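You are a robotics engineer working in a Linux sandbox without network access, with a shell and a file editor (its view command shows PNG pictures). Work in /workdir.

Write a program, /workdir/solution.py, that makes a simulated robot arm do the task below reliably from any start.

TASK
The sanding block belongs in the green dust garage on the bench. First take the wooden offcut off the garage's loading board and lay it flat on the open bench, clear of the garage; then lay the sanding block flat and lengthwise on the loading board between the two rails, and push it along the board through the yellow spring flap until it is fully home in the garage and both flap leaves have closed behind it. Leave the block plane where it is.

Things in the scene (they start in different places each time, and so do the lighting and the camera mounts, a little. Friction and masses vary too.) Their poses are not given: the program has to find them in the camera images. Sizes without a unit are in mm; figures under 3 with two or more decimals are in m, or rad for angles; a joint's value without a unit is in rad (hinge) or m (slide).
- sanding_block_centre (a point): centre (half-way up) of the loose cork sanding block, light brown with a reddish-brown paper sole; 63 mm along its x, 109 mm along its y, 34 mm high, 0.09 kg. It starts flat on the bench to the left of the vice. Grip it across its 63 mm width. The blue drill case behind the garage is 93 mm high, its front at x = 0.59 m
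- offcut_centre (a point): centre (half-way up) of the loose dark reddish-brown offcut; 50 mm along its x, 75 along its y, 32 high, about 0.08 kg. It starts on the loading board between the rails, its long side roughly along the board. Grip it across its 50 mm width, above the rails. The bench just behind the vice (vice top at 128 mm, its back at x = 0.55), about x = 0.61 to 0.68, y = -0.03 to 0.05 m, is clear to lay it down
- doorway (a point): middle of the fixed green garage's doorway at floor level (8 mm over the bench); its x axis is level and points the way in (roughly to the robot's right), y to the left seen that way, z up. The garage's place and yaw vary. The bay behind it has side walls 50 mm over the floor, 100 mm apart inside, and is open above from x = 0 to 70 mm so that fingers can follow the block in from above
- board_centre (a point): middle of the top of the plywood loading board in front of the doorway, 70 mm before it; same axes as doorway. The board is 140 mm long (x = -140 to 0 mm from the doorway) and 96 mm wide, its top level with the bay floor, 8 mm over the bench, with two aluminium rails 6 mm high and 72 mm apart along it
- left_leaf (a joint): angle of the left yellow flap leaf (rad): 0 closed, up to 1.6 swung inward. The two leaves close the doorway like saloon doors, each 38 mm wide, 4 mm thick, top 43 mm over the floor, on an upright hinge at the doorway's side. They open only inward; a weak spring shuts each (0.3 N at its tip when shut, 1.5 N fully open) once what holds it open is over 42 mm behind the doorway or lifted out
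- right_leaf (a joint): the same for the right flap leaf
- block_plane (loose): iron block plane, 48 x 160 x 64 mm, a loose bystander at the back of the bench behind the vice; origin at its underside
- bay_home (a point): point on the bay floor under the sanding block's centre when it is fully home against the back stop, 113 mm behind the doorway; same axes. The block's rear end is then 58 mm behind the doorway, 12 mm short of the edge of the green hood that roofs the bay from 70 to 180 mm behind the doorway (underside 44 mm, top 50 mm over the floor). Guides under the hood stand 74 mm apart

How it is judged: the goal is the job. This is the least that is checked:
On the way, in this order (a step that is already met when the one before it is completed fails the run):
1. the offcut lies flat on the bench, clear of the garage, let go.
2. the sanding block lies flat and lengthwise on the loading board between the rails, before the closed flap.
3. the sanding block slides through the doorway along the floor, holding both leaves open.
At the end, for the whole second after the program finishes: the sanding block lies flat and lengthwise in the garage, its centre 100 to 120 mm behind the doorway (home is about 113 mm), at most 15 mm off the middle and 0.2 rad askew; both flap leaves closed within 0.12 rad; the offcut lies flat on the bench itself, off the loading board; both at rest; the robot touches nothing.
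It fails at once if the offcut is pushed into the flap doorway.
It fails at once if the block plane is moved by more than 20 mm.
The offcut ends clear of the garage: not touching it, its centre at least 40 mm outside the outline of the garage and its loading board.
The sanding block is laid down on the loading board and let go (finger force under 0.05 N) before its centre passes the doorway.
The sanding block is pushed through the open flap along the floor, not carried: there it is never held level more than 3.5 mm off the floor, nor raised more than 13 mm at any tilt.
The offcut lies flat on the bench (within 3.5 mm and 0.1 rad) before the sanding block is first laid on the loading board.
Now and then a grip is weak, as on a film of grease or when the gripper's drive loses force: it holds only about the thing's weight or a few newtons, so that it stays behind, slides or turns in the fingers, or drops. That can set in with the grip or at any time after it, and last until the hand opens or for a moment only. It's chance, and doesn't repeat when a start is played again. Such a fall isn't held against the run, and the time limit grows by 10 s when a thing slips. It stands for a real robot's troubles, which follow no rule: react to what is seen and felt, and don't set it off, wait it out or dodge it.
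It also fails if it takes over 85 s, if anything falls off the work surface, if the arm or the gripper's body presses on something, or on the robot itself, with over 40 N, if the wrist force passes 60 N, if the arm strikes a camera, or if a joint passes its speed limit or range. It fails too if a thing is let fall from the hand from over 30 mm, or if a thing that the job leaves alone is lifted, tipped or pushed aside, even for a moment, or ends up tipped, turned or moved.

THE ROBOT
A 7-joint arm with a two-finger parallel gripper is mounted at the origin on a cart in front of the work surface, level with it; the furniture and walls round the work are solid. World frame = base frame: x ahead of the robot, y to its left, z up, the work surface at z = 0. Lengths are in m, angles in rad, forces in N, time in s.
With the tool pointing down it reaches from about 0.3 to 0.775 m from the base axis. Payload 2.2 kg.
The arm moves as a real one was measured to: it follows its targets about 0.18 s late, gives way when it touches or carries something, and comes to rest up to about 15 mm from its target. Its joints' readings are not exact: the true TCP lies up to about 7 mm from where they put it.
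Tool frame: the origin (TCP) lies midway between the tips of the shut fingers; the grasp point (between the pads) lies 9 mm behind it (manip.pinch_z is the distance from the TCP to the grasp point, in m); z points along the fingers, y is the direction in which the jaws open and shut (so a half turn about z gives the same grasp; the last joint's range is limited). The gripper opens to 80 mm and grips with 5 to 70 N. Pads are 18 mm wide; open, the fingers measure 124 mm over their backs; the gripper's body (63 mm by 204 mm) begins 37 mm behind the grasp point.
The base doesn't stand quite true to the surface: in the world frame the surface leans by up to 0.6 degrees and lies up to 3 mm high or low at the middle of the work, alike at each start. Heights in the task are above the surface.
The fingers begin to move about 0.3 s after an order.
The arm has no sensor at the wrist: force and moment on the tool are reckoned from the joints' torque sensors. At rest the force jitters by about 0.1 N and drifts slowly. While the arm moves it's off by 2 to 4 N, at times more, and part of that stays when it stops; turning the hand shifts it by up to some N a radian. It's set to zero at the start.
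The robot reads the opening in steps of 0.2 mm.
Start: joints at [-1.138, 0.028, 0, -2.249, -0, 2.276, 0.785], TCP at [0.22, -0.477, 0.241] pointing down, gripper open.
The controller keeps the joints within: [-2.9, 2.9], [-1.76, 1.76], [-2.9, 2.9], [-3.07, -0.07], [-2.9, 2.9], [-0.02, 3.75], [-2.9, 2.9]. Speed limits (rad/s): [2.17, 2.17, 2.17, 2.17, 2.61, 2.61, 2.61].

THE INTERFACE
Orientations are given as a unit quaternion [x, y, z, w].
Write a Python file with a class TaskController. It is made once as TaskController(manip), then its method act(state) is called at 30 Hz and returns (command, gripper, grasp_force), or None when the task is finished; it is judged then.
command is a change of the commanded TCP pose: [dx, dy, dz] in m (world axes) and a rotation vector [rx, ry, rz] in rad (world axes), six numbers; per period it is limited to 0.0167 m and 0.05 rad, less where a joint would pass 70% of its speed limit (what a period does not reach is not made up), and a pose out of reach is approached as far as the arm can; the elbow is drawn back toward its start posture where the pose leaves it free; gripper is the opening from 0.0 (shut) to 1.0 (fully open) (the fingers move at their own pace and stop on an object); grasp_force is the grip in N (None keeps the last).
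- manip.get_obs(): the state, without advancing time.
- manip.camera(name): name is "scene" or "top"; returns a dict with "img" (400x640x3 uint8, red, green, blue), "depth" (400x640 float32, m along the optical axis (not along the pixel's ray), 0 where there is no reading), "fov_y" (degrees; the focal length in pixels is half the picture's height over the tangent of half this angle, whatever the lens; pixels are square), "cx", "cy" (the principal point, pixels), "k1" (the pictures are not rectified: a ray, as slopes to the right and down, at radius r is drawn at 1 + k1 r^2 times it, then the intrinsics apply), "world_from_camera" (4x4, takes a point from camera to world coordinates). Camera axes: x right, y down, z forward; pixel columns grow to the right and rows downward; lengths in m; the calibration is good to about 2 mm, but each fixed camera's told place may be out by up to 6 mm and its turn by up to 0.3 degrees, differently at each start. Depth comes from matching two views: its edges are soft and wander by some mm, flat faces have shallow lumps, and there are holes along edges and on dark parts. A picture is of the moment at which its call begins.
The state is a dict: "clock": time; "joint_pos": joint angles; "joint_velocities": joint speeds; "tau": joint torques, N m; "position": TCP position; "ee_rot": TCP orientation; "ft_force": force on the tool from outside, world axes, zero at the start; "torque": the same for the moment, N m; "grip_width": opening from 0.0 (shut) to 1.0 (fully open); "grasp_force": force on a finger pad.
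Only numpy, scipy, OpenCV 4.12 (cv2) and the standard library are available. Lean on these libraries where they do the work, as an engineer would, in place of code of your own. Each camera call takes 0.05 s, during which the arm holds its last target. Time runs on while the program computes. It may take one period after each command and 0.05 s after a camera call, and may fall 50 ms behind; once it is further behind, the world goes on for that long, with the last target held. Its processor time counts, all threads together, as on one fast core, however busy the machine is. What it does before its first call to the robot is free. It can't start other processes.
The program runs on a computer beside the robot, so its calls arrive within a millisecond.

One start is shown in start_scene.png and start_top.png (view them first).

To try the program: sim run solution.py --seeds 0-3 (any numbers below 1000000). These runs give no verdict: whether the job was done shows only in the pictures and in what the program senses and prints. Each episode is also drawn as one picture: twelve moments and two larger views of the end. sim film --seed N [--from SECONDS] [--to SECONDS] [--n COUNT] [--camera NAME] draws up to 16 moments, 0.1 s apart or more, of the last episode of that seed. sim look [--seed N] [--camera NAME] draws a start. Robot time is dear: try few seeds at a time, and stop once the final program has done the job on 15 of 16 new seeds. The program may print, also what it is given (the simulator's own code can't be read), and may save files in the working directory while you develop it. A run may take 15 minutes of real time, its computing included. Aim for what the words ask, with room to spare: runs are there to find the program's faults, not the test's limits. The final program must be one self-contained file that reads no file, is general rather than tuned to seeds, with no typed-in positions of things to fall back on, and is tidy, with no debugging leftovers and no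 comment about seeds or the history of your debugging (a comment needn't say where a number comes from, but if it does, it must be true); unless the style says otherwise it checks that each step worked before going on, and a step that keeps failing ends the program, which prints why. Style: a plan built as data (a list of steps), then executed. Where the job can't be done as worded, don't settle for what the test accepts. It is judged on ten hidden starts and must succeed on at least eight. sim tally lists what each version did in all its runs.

View /workdir/start_scene.png

View /workdir/start_top.png

```bash
cd /workdir; ls -la; sim --help; sim run --help; sim look --help; nproc; python3 -c "import matplotlib; print(matplotlib.__version__)"
```

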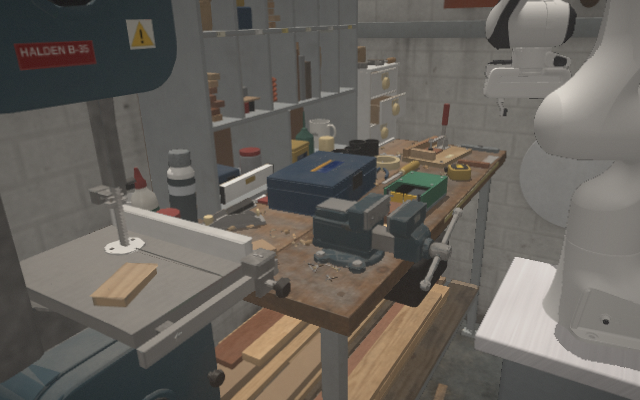

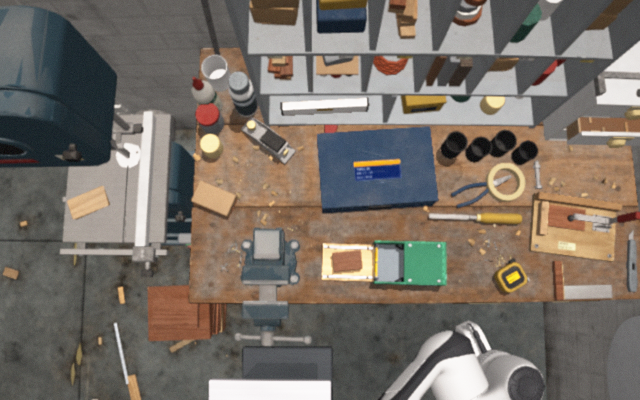

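```text
total 760
drwxr-xr-x  3 agent agent   4096 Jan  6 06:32 .
drwxr-xr-x 23 root  root    4096 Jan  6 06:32 ..
drwxr-xr-x  2 agent agent   4096 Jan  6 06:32 pics
-rw-r--r--  1 agent agent 333704 Jan  1  1970 start_scene.png
-rw-r--r--  1 agent agent 428708 Jan  1  1970 start_top.png
usage: sim [-h] {run,look,film,tally} ...

positional arguments:
  {run,look,film,tally}

options:
  -h, --help            show this help message and exit
usage: sim run [-h] [--seeds SEEDS] [--film] program

positional arguments:
  program

options:
  -h, --help     show this help message and exit
  --seeds SEEDS
  --film
usage: sim look [-h] [--seed SEED] [--camera CAMERA]

options:
  -h, --help       show this help message and exit
  --seed SEED
  --camera CAMERA
4
Traceback (most recent call last):
  File "<string>", line 1, in <module>
    import matplotlib; print(matplotlib.__version__)
    ^^^^^^^^^^^^^^^^^
ModuleNotFoundError: No module named 'matplotlib'
```

```bash
cd /workdir; mkdir -p data; cat > cap.py <<'E'
import numpy as np, pickle, time, os
class TaskController:
    def __init__(s, m):
        s.m=m
    def act(s, st):
        d={'st':st,'pinch':s.m.pinch_z,'top':[s.m.camera('top') for _ in range(4)],'scene':[s.m.camera('scene') for _ in range(2)]}
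        n=len(os.listdir('/workdir/data'))
        pickle.dump(d,open(f'/workdir/data/c{n}.pk','wb'))
        print(n,st,[a for a in dir(s.m) if a[0]!='_'])
        for k in ('top','scene'): print({a:b for a,b in d[k][0].items() if a not in('img','depth')})
        return None
E
sim run cap.py --seeds 0-7 | cut -c1-900 | head -70; ls data pics
```

```text
seed 0: ran (1.6 s)
  peaks (forces smoothed over 0.04 s; joint_speed as a share of its limit): {'wrist_N': 0.07, 'joint_speed': 0.0}
  printed:
    2 {'clock': 0.0, 'joint_pos': array([-1.13810497e+00,  2.64751642e-02,  1.09359540e-04, -2.24801805e+00,
           -1.15154223e-07,  2.27614918e+00,  7.85409296e-01]), 'joint_velocities': array([-1.87436877e-03, -5.15756538e-04, -1.54184478e-03,  4.62449804e-04,
            1.34089629e-03,  3.06531728e-03, -3.37421514e-05]), 'tau': array([  0.16853867, -28.93151821,   0.21998617,  20.66366496,
             0.47239695,   2.20649272,   0.22049335]), 'position': array([ 0.22034523, -0.47692149,  0.24209023]), 'ee_rot': array([ 8.42437779e-01, -5.38793006e-01,  6.98285966e-04,  4.44920494e-04]), 'ft_force': array([0., 0., 0.]), 'torque': array([-0.00156379, -0.00101152, -0.00235219]), 'grasp_force': 0.0, 'grip_width': 1.0002484472049689} ['MotionError', 'camera', 'get_obs', 'pinch_z']
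    {'fov_y': 41.52151638827822, 'cx': 314.47181433568966, 'cy': 204.1229166735901, 'k1': -0.1216349845709089, 'world_from_camera': array([[ 0.00263532, -0.9877761 ,  0.15585707,  0.3952299 ],
           [-0.99997315, -0.00366873, -0.0063432 , -0.10117344],
           [ 0.00683746, -0.15583617, -0.98775925,  1.41074973],
           [ 0.        ,  0.        ,  0.        ,  1.        ]])}
    {'fov_y': 45.06447556708253, 'cx': 324.2166745877716, 'cy': 201.2198718197409, 'k1': 0.02961239021396822, 'world_from_camera': array([[-0.86099871, -0.17352821,  0.47808909,  0.00130906],
           [-0.50830817,  0.32581077, -0.79716381,  0.81802424],
           [-0.01743617, -0.92937361, -0.36872846,  0.48385534],
           [ 0.        ,  0.        ,  0.        ,  1.        ]])}
seed 1: ran (1.6 s)
  peaks (forces smoothed over 0.04 s; joint_speed as a share of its limit): {'wrist_N': 0.07, 'joint_speed': 0.0}
  printed:
    3 {'clock': 0.0, 'joint_pos': array([-1.13809903e+00,  2.64806019e-02,  1.01084729e-04, -2.24802396e+00,
            1.56099009e-06,  2.27616487e+00,  7.85397568e-01]), 'joint_velocities': array([-0.00160182,  0.00017641,  0.00201403,  0.00207481,  0.00157485,
            0.0016506 ,  0.00050022]), 'tau': array([  0.17151948, -28.90933817,   0.23064893,  20.69006782,
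             0.49215466,   2.21501141,   0.22014607]), 'position': array([ 0.2203445 , -0.47692244,  0.2420862 ]), 'ee_rot': array([ 8.42440015e-01, -5.38789507e-01,  7.00400528e-04,  4.45651512e-04]), 'ft_force': array([0., 0., 0.]), 'torque': array([ 0.00232116, -0.00531071,  0.00157123]), 'grasp_force': 0.0, 'grip_width': 1.0002484472049689} ['MotionError', 'camera', 'get_obs', 'pinch_z']
    {'fov_y': 41.52151638827822, 'cx': 314.47181433568966, 'cy': 204.1229166735901, 'k1': -0.1216349845709089, 'world_from_camera': array([[-0.01911266, -0.99097064,  0.13270978,  0.39498451],
           [-0.99978248,  0.01783452, -0.01081323, -0.11188516],
           [ 0.00834877, -0.13288759, -0.99109595,  1.40631783],
           [ 0.        ,  0.        ,  0.        ,  1.        ]])}
    {'fov_y': 45.06447556708253, 'cx': 324.2166745877716, 'cy': 201.2198718197409, 'k1': 0.02961239021396822, 'world_from_camera': array([[-0.84227578, -0.20285931,  0.49941927,  0.01749271],
           [-0.53904338,  0.31364847, -0.78170127,  0.83642133],
           [ 0.00193329, -0.9276167 , -0.37352848,  0.48635887],
           [ 0.        ,  0.        ,  0.        ,  1.        ]])}
seed 2: ran (1.6 s)
  peaks (forces smoothed over 0.04 s; joint_speed as a share of its limit): {'wrist_N': 0.07, 'joint_speed': 0.0}
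  printed:
    1 {'clock': 0.0, 'joint_pos': array([-1.13809105e+00,  2.64808050e-02,  1.04900924e-04, -2.24801860e+00,
           -4.89452896e-06,  2.27616963e+00,  7.85401522e-01]), 'joint_velocities': array([ 1.15124692e-03,  9.20036359e-04,  1.11864198e-03, -8.96308088e-04,
            1.34477199e-03,  6.99609838e-04, -7.59033810e-05]), 'tau': array([  0.16813854, -28.92969693,   0.19749909,  20.66342303,
             0.47847341,   2.20799805,   0.19650212]), 'position': array([ 0.22035083, -0.47692303,  0.24208884]), 'ee_rot': array([ 8.42443251e-01, -5.38784438e-01,  7.03280588e-04,  4.50344895e-04]), 'ft_force': array([0., 0., 0.]), 'torque': array([ 0.00058458,  0.00304978, -0.00166102]), 'grasp_force': 0.0, 'grip_width': 1.0002484472049689} ['MotionError', 'camera', 'get_obs', 'pinch_z']
    {'fov_y': 41.52151638827822, 'cx': 314.47181433568966, 'cy': 204.1229166735901, 'k1': -0.1216349845709089, 'world_from_camera': array([[-0.02914285, -0.98795627,  0.15196414,  0.3813967 ],
           [-0.99957213,  0.02918406, -0.00195972, -0.11927269],
           [-0.00249881, -0.15195623, -0.98838406,  1.43528837],
           [ 0.        ,  0.        ,  0.        ,  1.        ]])}
    {'fov_y': 45.06447556708253, 'cx': 324.2166745877716, 'cy': 201.2198718197409, 'k1': 0.02961239021396822, 'world_from_camera': array([[-0.84732395, -0.20726336,  0.48896219, -0.00331416],
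           [-0.53100117,  0.31514342, -0.78658908,  0.81776504],
           [ 0.00893788, -0.92613526, -0.37708565,  0.49247135],
           [ 0.        ,  0.        ,  0.        ,  1.        ]])}
seed 3: ran (1.6 s)
  peaks (forces smoothed over 0.04 s; joint_speed as a share of its limit): {'wrist_N': 0.07, 'joint_speed': 0.0}
  printed:
    0 {'clock': 0.0, 'joint_pos': array([-1.13809680e+00,  2.64797374e-02,  9.89745676e-05, -2.24801928e+00,
            9.54686815e-06,  2.27616175e+00,  7.85403393e-01]), 'joint_velocities': array([ 0.00017838,  0.00128788, -0.0003661 , -0.00046236,  0.0004418 ,
           -0.00089815, -0.00031896]), 'tau': array([  0.19065706, -28.92022529,   0.20907905,  20.64316704,
             0.47789677,   2.2208719 ,   0.22477514]), 'position': array([ 0.22034589, -0.47692322,  0.24208841]), 'ee_rot': array([ 8.42437084e-01, -5.38794087e-01,  7.03043852e-04,  4.43761082e-04]), 'ft_force': array([0., 0., 0.]), 'torque': array([-0.00154483, -0.0021476 , -0.00328405]), 'grasp_force': 0.0, 'grip_width': 1.0002484472049689} ['MotionError', 'camera', 'get_obs', 'pinch_z']
    {'fov_y': 41.52151638827822, 'cx': 314.47181433568966, 'cy': 204.1229166735901, 'k1': -0.1216349845709089, 'world_from_camera': array([[-1.23952518e-02, -9.90138025e-01,  1.39545866e-01,
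             3.96622181e-01],
           [-9.99923007e-01,  1.21928142e-02, -2.30553927e-03,
            -1.19723065e-01],
           [ 5.81345285e-04, -1.39563700e-01, -9.90212924e-01,
             1.43013345e+00],
           [ 0.00000000e+00,  0.00000000e+00,  0.00000000e+00,
             1.00000000e+00]])}
    {'fov_y': 45.06447556708253, 'cx': 324.2166745877716, 'cy': 201.2198718197409, 'k1': 0.02961239021396822, 'world_from_camera': array([[-0.84130131, -0.22084212,  0.49339726,  0.00625925],
           [-0.53984889,  0.29623364, -0.78791421,  0.82946114],
           [ 0.02784378, -0.92923323, -0.36844312,  0.4966336 ],
           [ 0.        ,  0.        ,  0.        ,  1.        ]])}
seed 4: ran (1.6 s)
  peaks (forces smoothed over 0.04 s; joint_speed as a share of its limit): {'wrist_N': 0.07, 'joint_speed': 0.0}
  printed:
    6 {'clock': 0.0, 'joint_pos': array([-1.13809764e+00,  2.64808517e-02,  1.03225402e-04, -2.24801452e+00,
            2.79871816e-06,  2.27616134e+00,  7.85390517e-01]), 'joint_velocities': array([-0.00054946, -0.00057152, -0.00085394,  0.00090201,  0.00115662,
           -0.00013747, -0.00032379]), 'tau': array([  0.17609823, -28.94764735,   0.20097374,  20.66749059,
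data:
c0.pk
c1.pk
c2.pk
c3.pk
c4.pk
c5.pk
c6.pk
c7.pk

pics:
```

```bash
cd /workdir; cat > viz.py <<'E'
import numpy as np, pickle, cv2
def cloud(c,depth=None):
    d=c['depth'] if depth is None else depth
    h,w=d.shape; f=h/2/np.tan(np.radians(c['fov_y'])/2)
    u,v=np.meshgrid(np.arange(w),np.arange(h))
    xd=(u-c['cx'])/f; yd=(v-c['cy'])/f; x,y=xd,yd
    for _ in range(10):
        s=1+c['k1']*(x*x+y*y); x,y=xd/s,yd/s
    P=np.stack([x*d,y*d,d],-1); T=c['world_from_camera']
    return P@T[:3,:3].T+T[:3,3]
if __name__=='__main__':
  rows=[]
  for n in range(8):
    D=pickle.load(open(f'data/c{n}.pk','rb'))
    c=D['top'][0]; P=cloud(c)
    z=np.clip((P[...,2]+.01)/.11,0,1); zc=cv2.applyColorMap((z*255).astype('u1'),cv2.COLORMAP_TURBO); zc[c['depth']==0]=0
    sl=np.s_[100:320,160:480]
    rows.append(np.hstack([cv2.resize(a[sl],None,fx=3,fy=3,interpolation=cv2.INTER_NEAREST) for a in (c['img'][...,::-1],zc)]))
  cv2.imwrite('a.png',np.vstack(rows[:2]))
  cv2.imwrite('b.png',np.vstack([np.hstack([r[:,:960] for r in rows[i:i+2]]) for i in (2,4,6)]))
E
python3 viz.py
```

View /workdir/a.png

View /workdir/b.png

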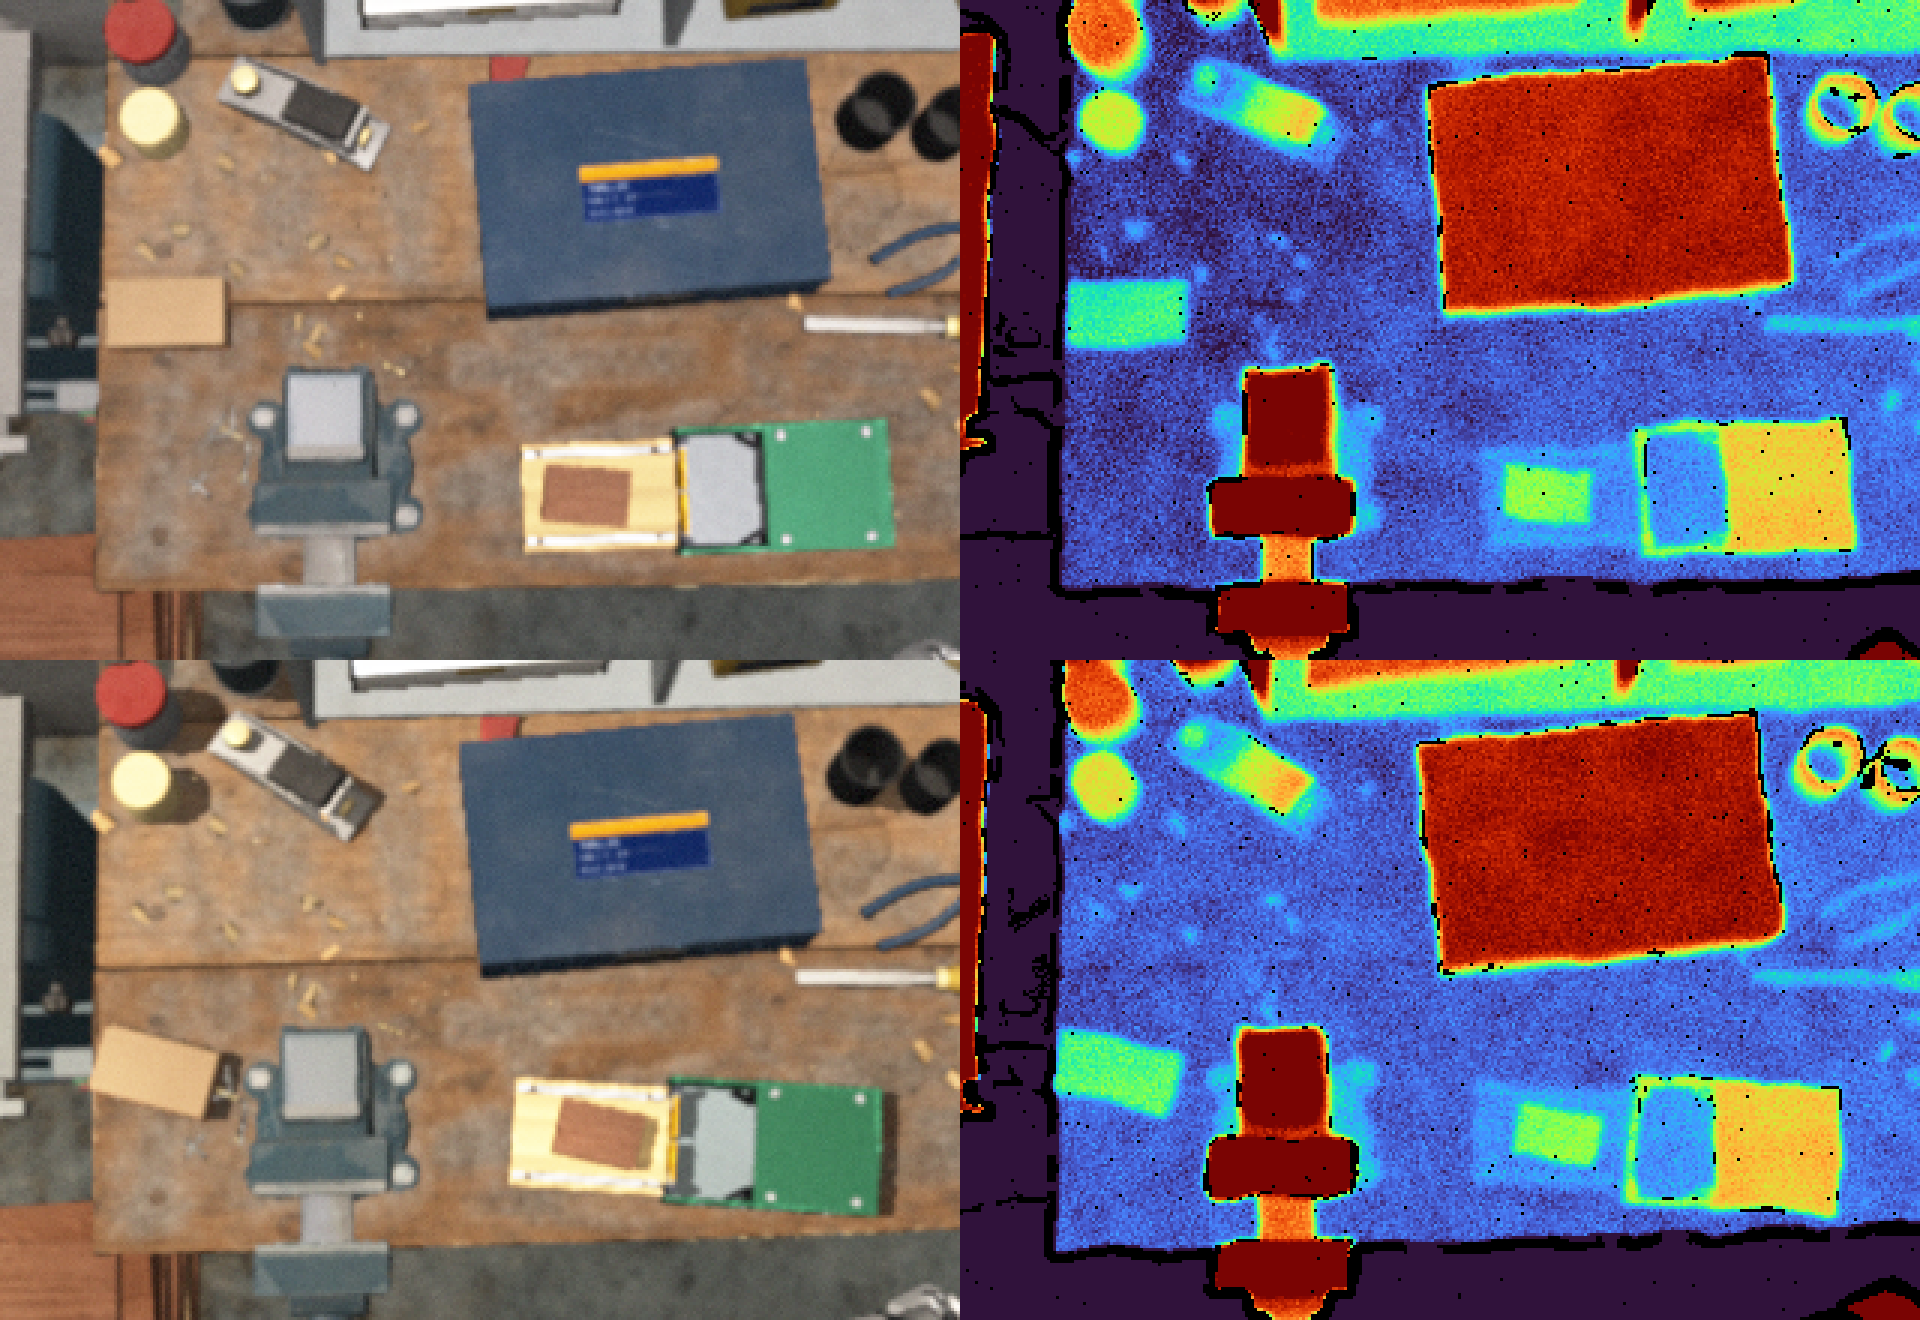

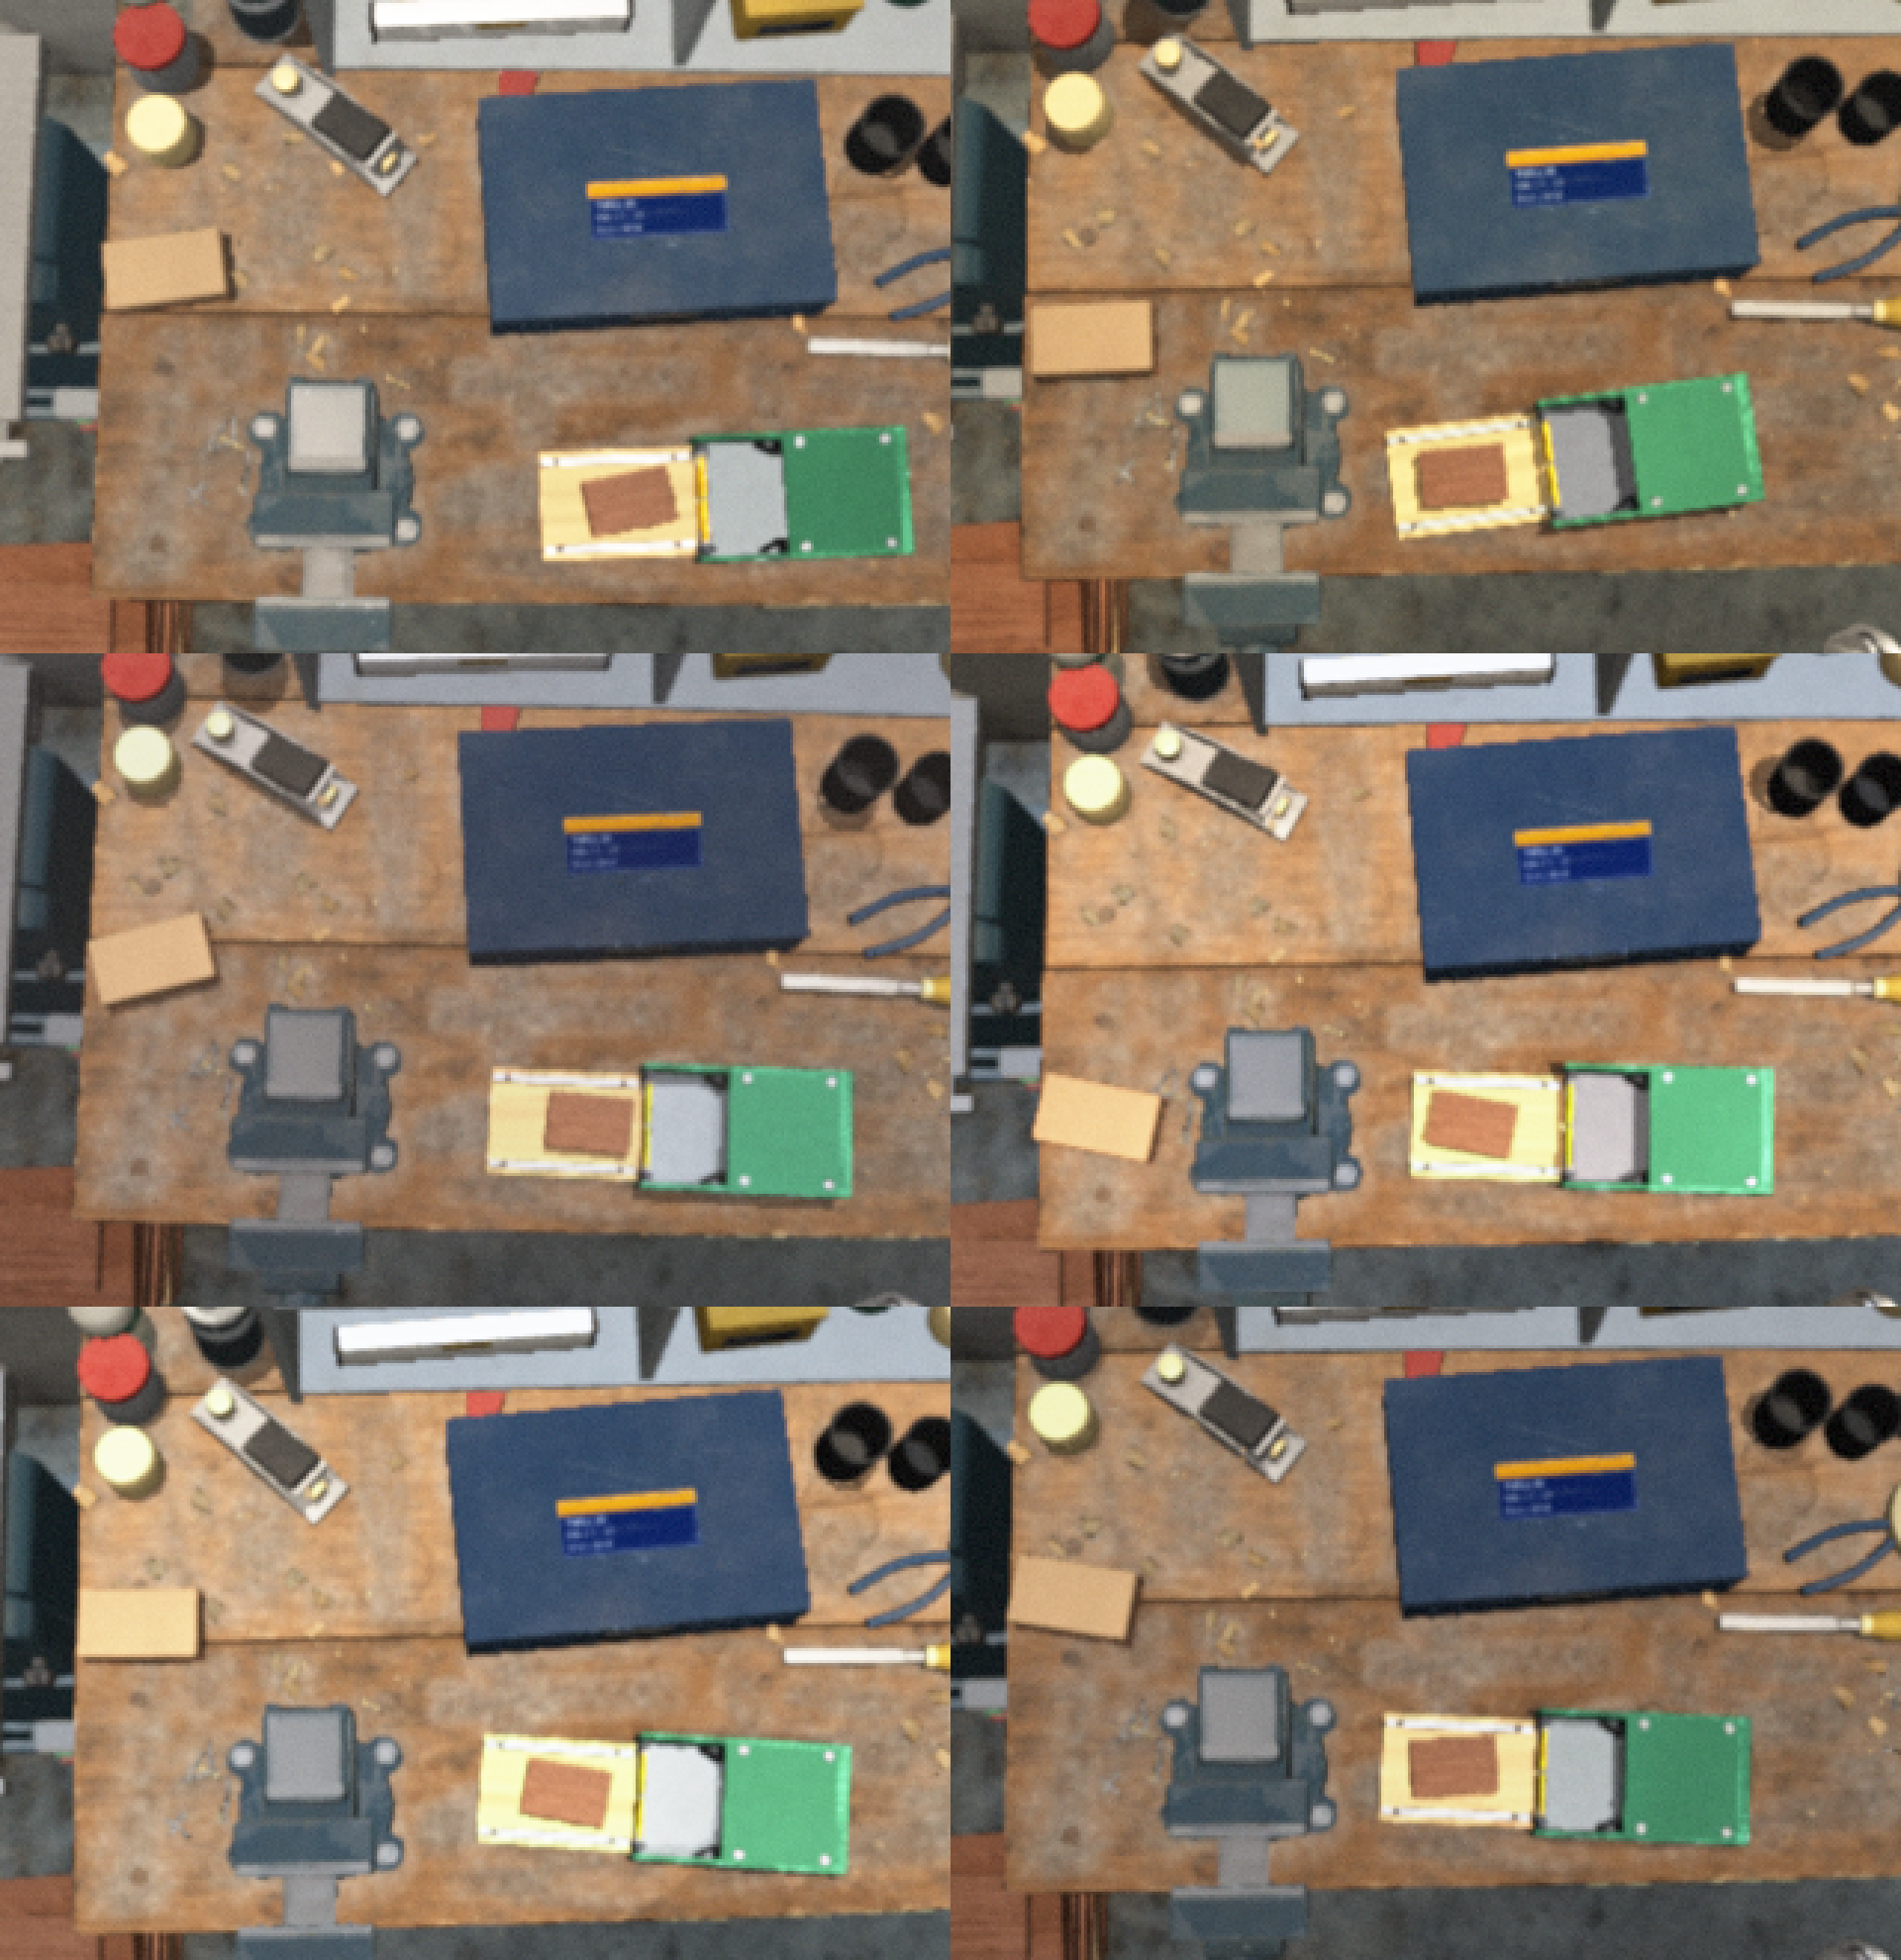

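```bash
cd /workdir; cat > viz2.py <<'E'
from viz import *
from scipy.interpolate import griddata
D=pickle.load(open('data/c5.pk','rb'))
ds=np.array([c['depth'] for c in D['top']]); 
print('temporal sd',np.median(ds[:,200:220,300:400].std(0,ddof=1)), 'img', np.array([c['img'] for c in D['top']]).astype(float).std(0,ddof=1).mean())
ds[ds==0]=np.nan; d=np.nan_to_num(np.nanmean(ds,0))
c=D['top'][0]; P=cloud(c,d)
ok=d>0
S=1400
img=np.zeros((int(.65*S),int(1.0*S),3),'u1'); im2=img.copy()
o=np.argsort(P[ok][:,2]); 
zc=cv2.applyColorMap((np.clip((P[...,2]+.01)/.2,0,1)*255).astype('u1'),cv2.COLORMAP_TURBO)
for p,a,b in zip(P[ok][o],zc[ok][o],c['img'][ok][o]):
    u,v=int((.5-p[1])*S),int((.95-p[0])*S)
    cv2.rectangle(img,(u-2,v-2),(u+2,v+2),a.tolist(),-1); cv2.rectangle(im2,(u-2,v-2),(u+2,v+2),b[::-1].tolist(),-1)
for I in (img,im2):
  for x in np.arange(.3,.95,.1): v=int((.95-x)*S); cv2.line(I,(0,v),(2000,v),(255,255,255)); cv2.putText(I,f'{x:.1f}',(0,v),0,.6,(255,255,255))
  for y in np.arange(-.5,.5,.1): u=int((.5-y)*S); cv2.line(I,(u,0),(u,2000),(255,255,255)); cv2.putText(I,f'{y:.1f}',(u,20),0,.6,(255,255,255))
cv2.imwrite('a.png',np.vstack([img,im2]))
im=np.mean([c['img'] for c in D['top']],0).astype('u1')[...,::-1]
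sc=np.mean([c['img'] for c in D['scene']],0).astype('u1')[...,::-1]
cv2.imwrite('b.png',np.vstack([cv2.resize(im[220:300,300:460],None,fx=10,fy=10,interpolation=cv2.INTER_CUBIC),cv2.resize(sc[130:310,190:510],None,fx=5,fy=5,interpolation=cv2.INTER_CUBIC)]))
E
python3 viz2.py
```

View /workdir/a.png

View /workdir/b.png

```text
temporal sd 0.003158542 img 2.183679920222117
/workdir/viz2.py:6: RuntimeWarning: Mean of empty slice
  ds[ds==0]=np.nan; d=np.nan_to_num(np.nanmean(ds,0))
```

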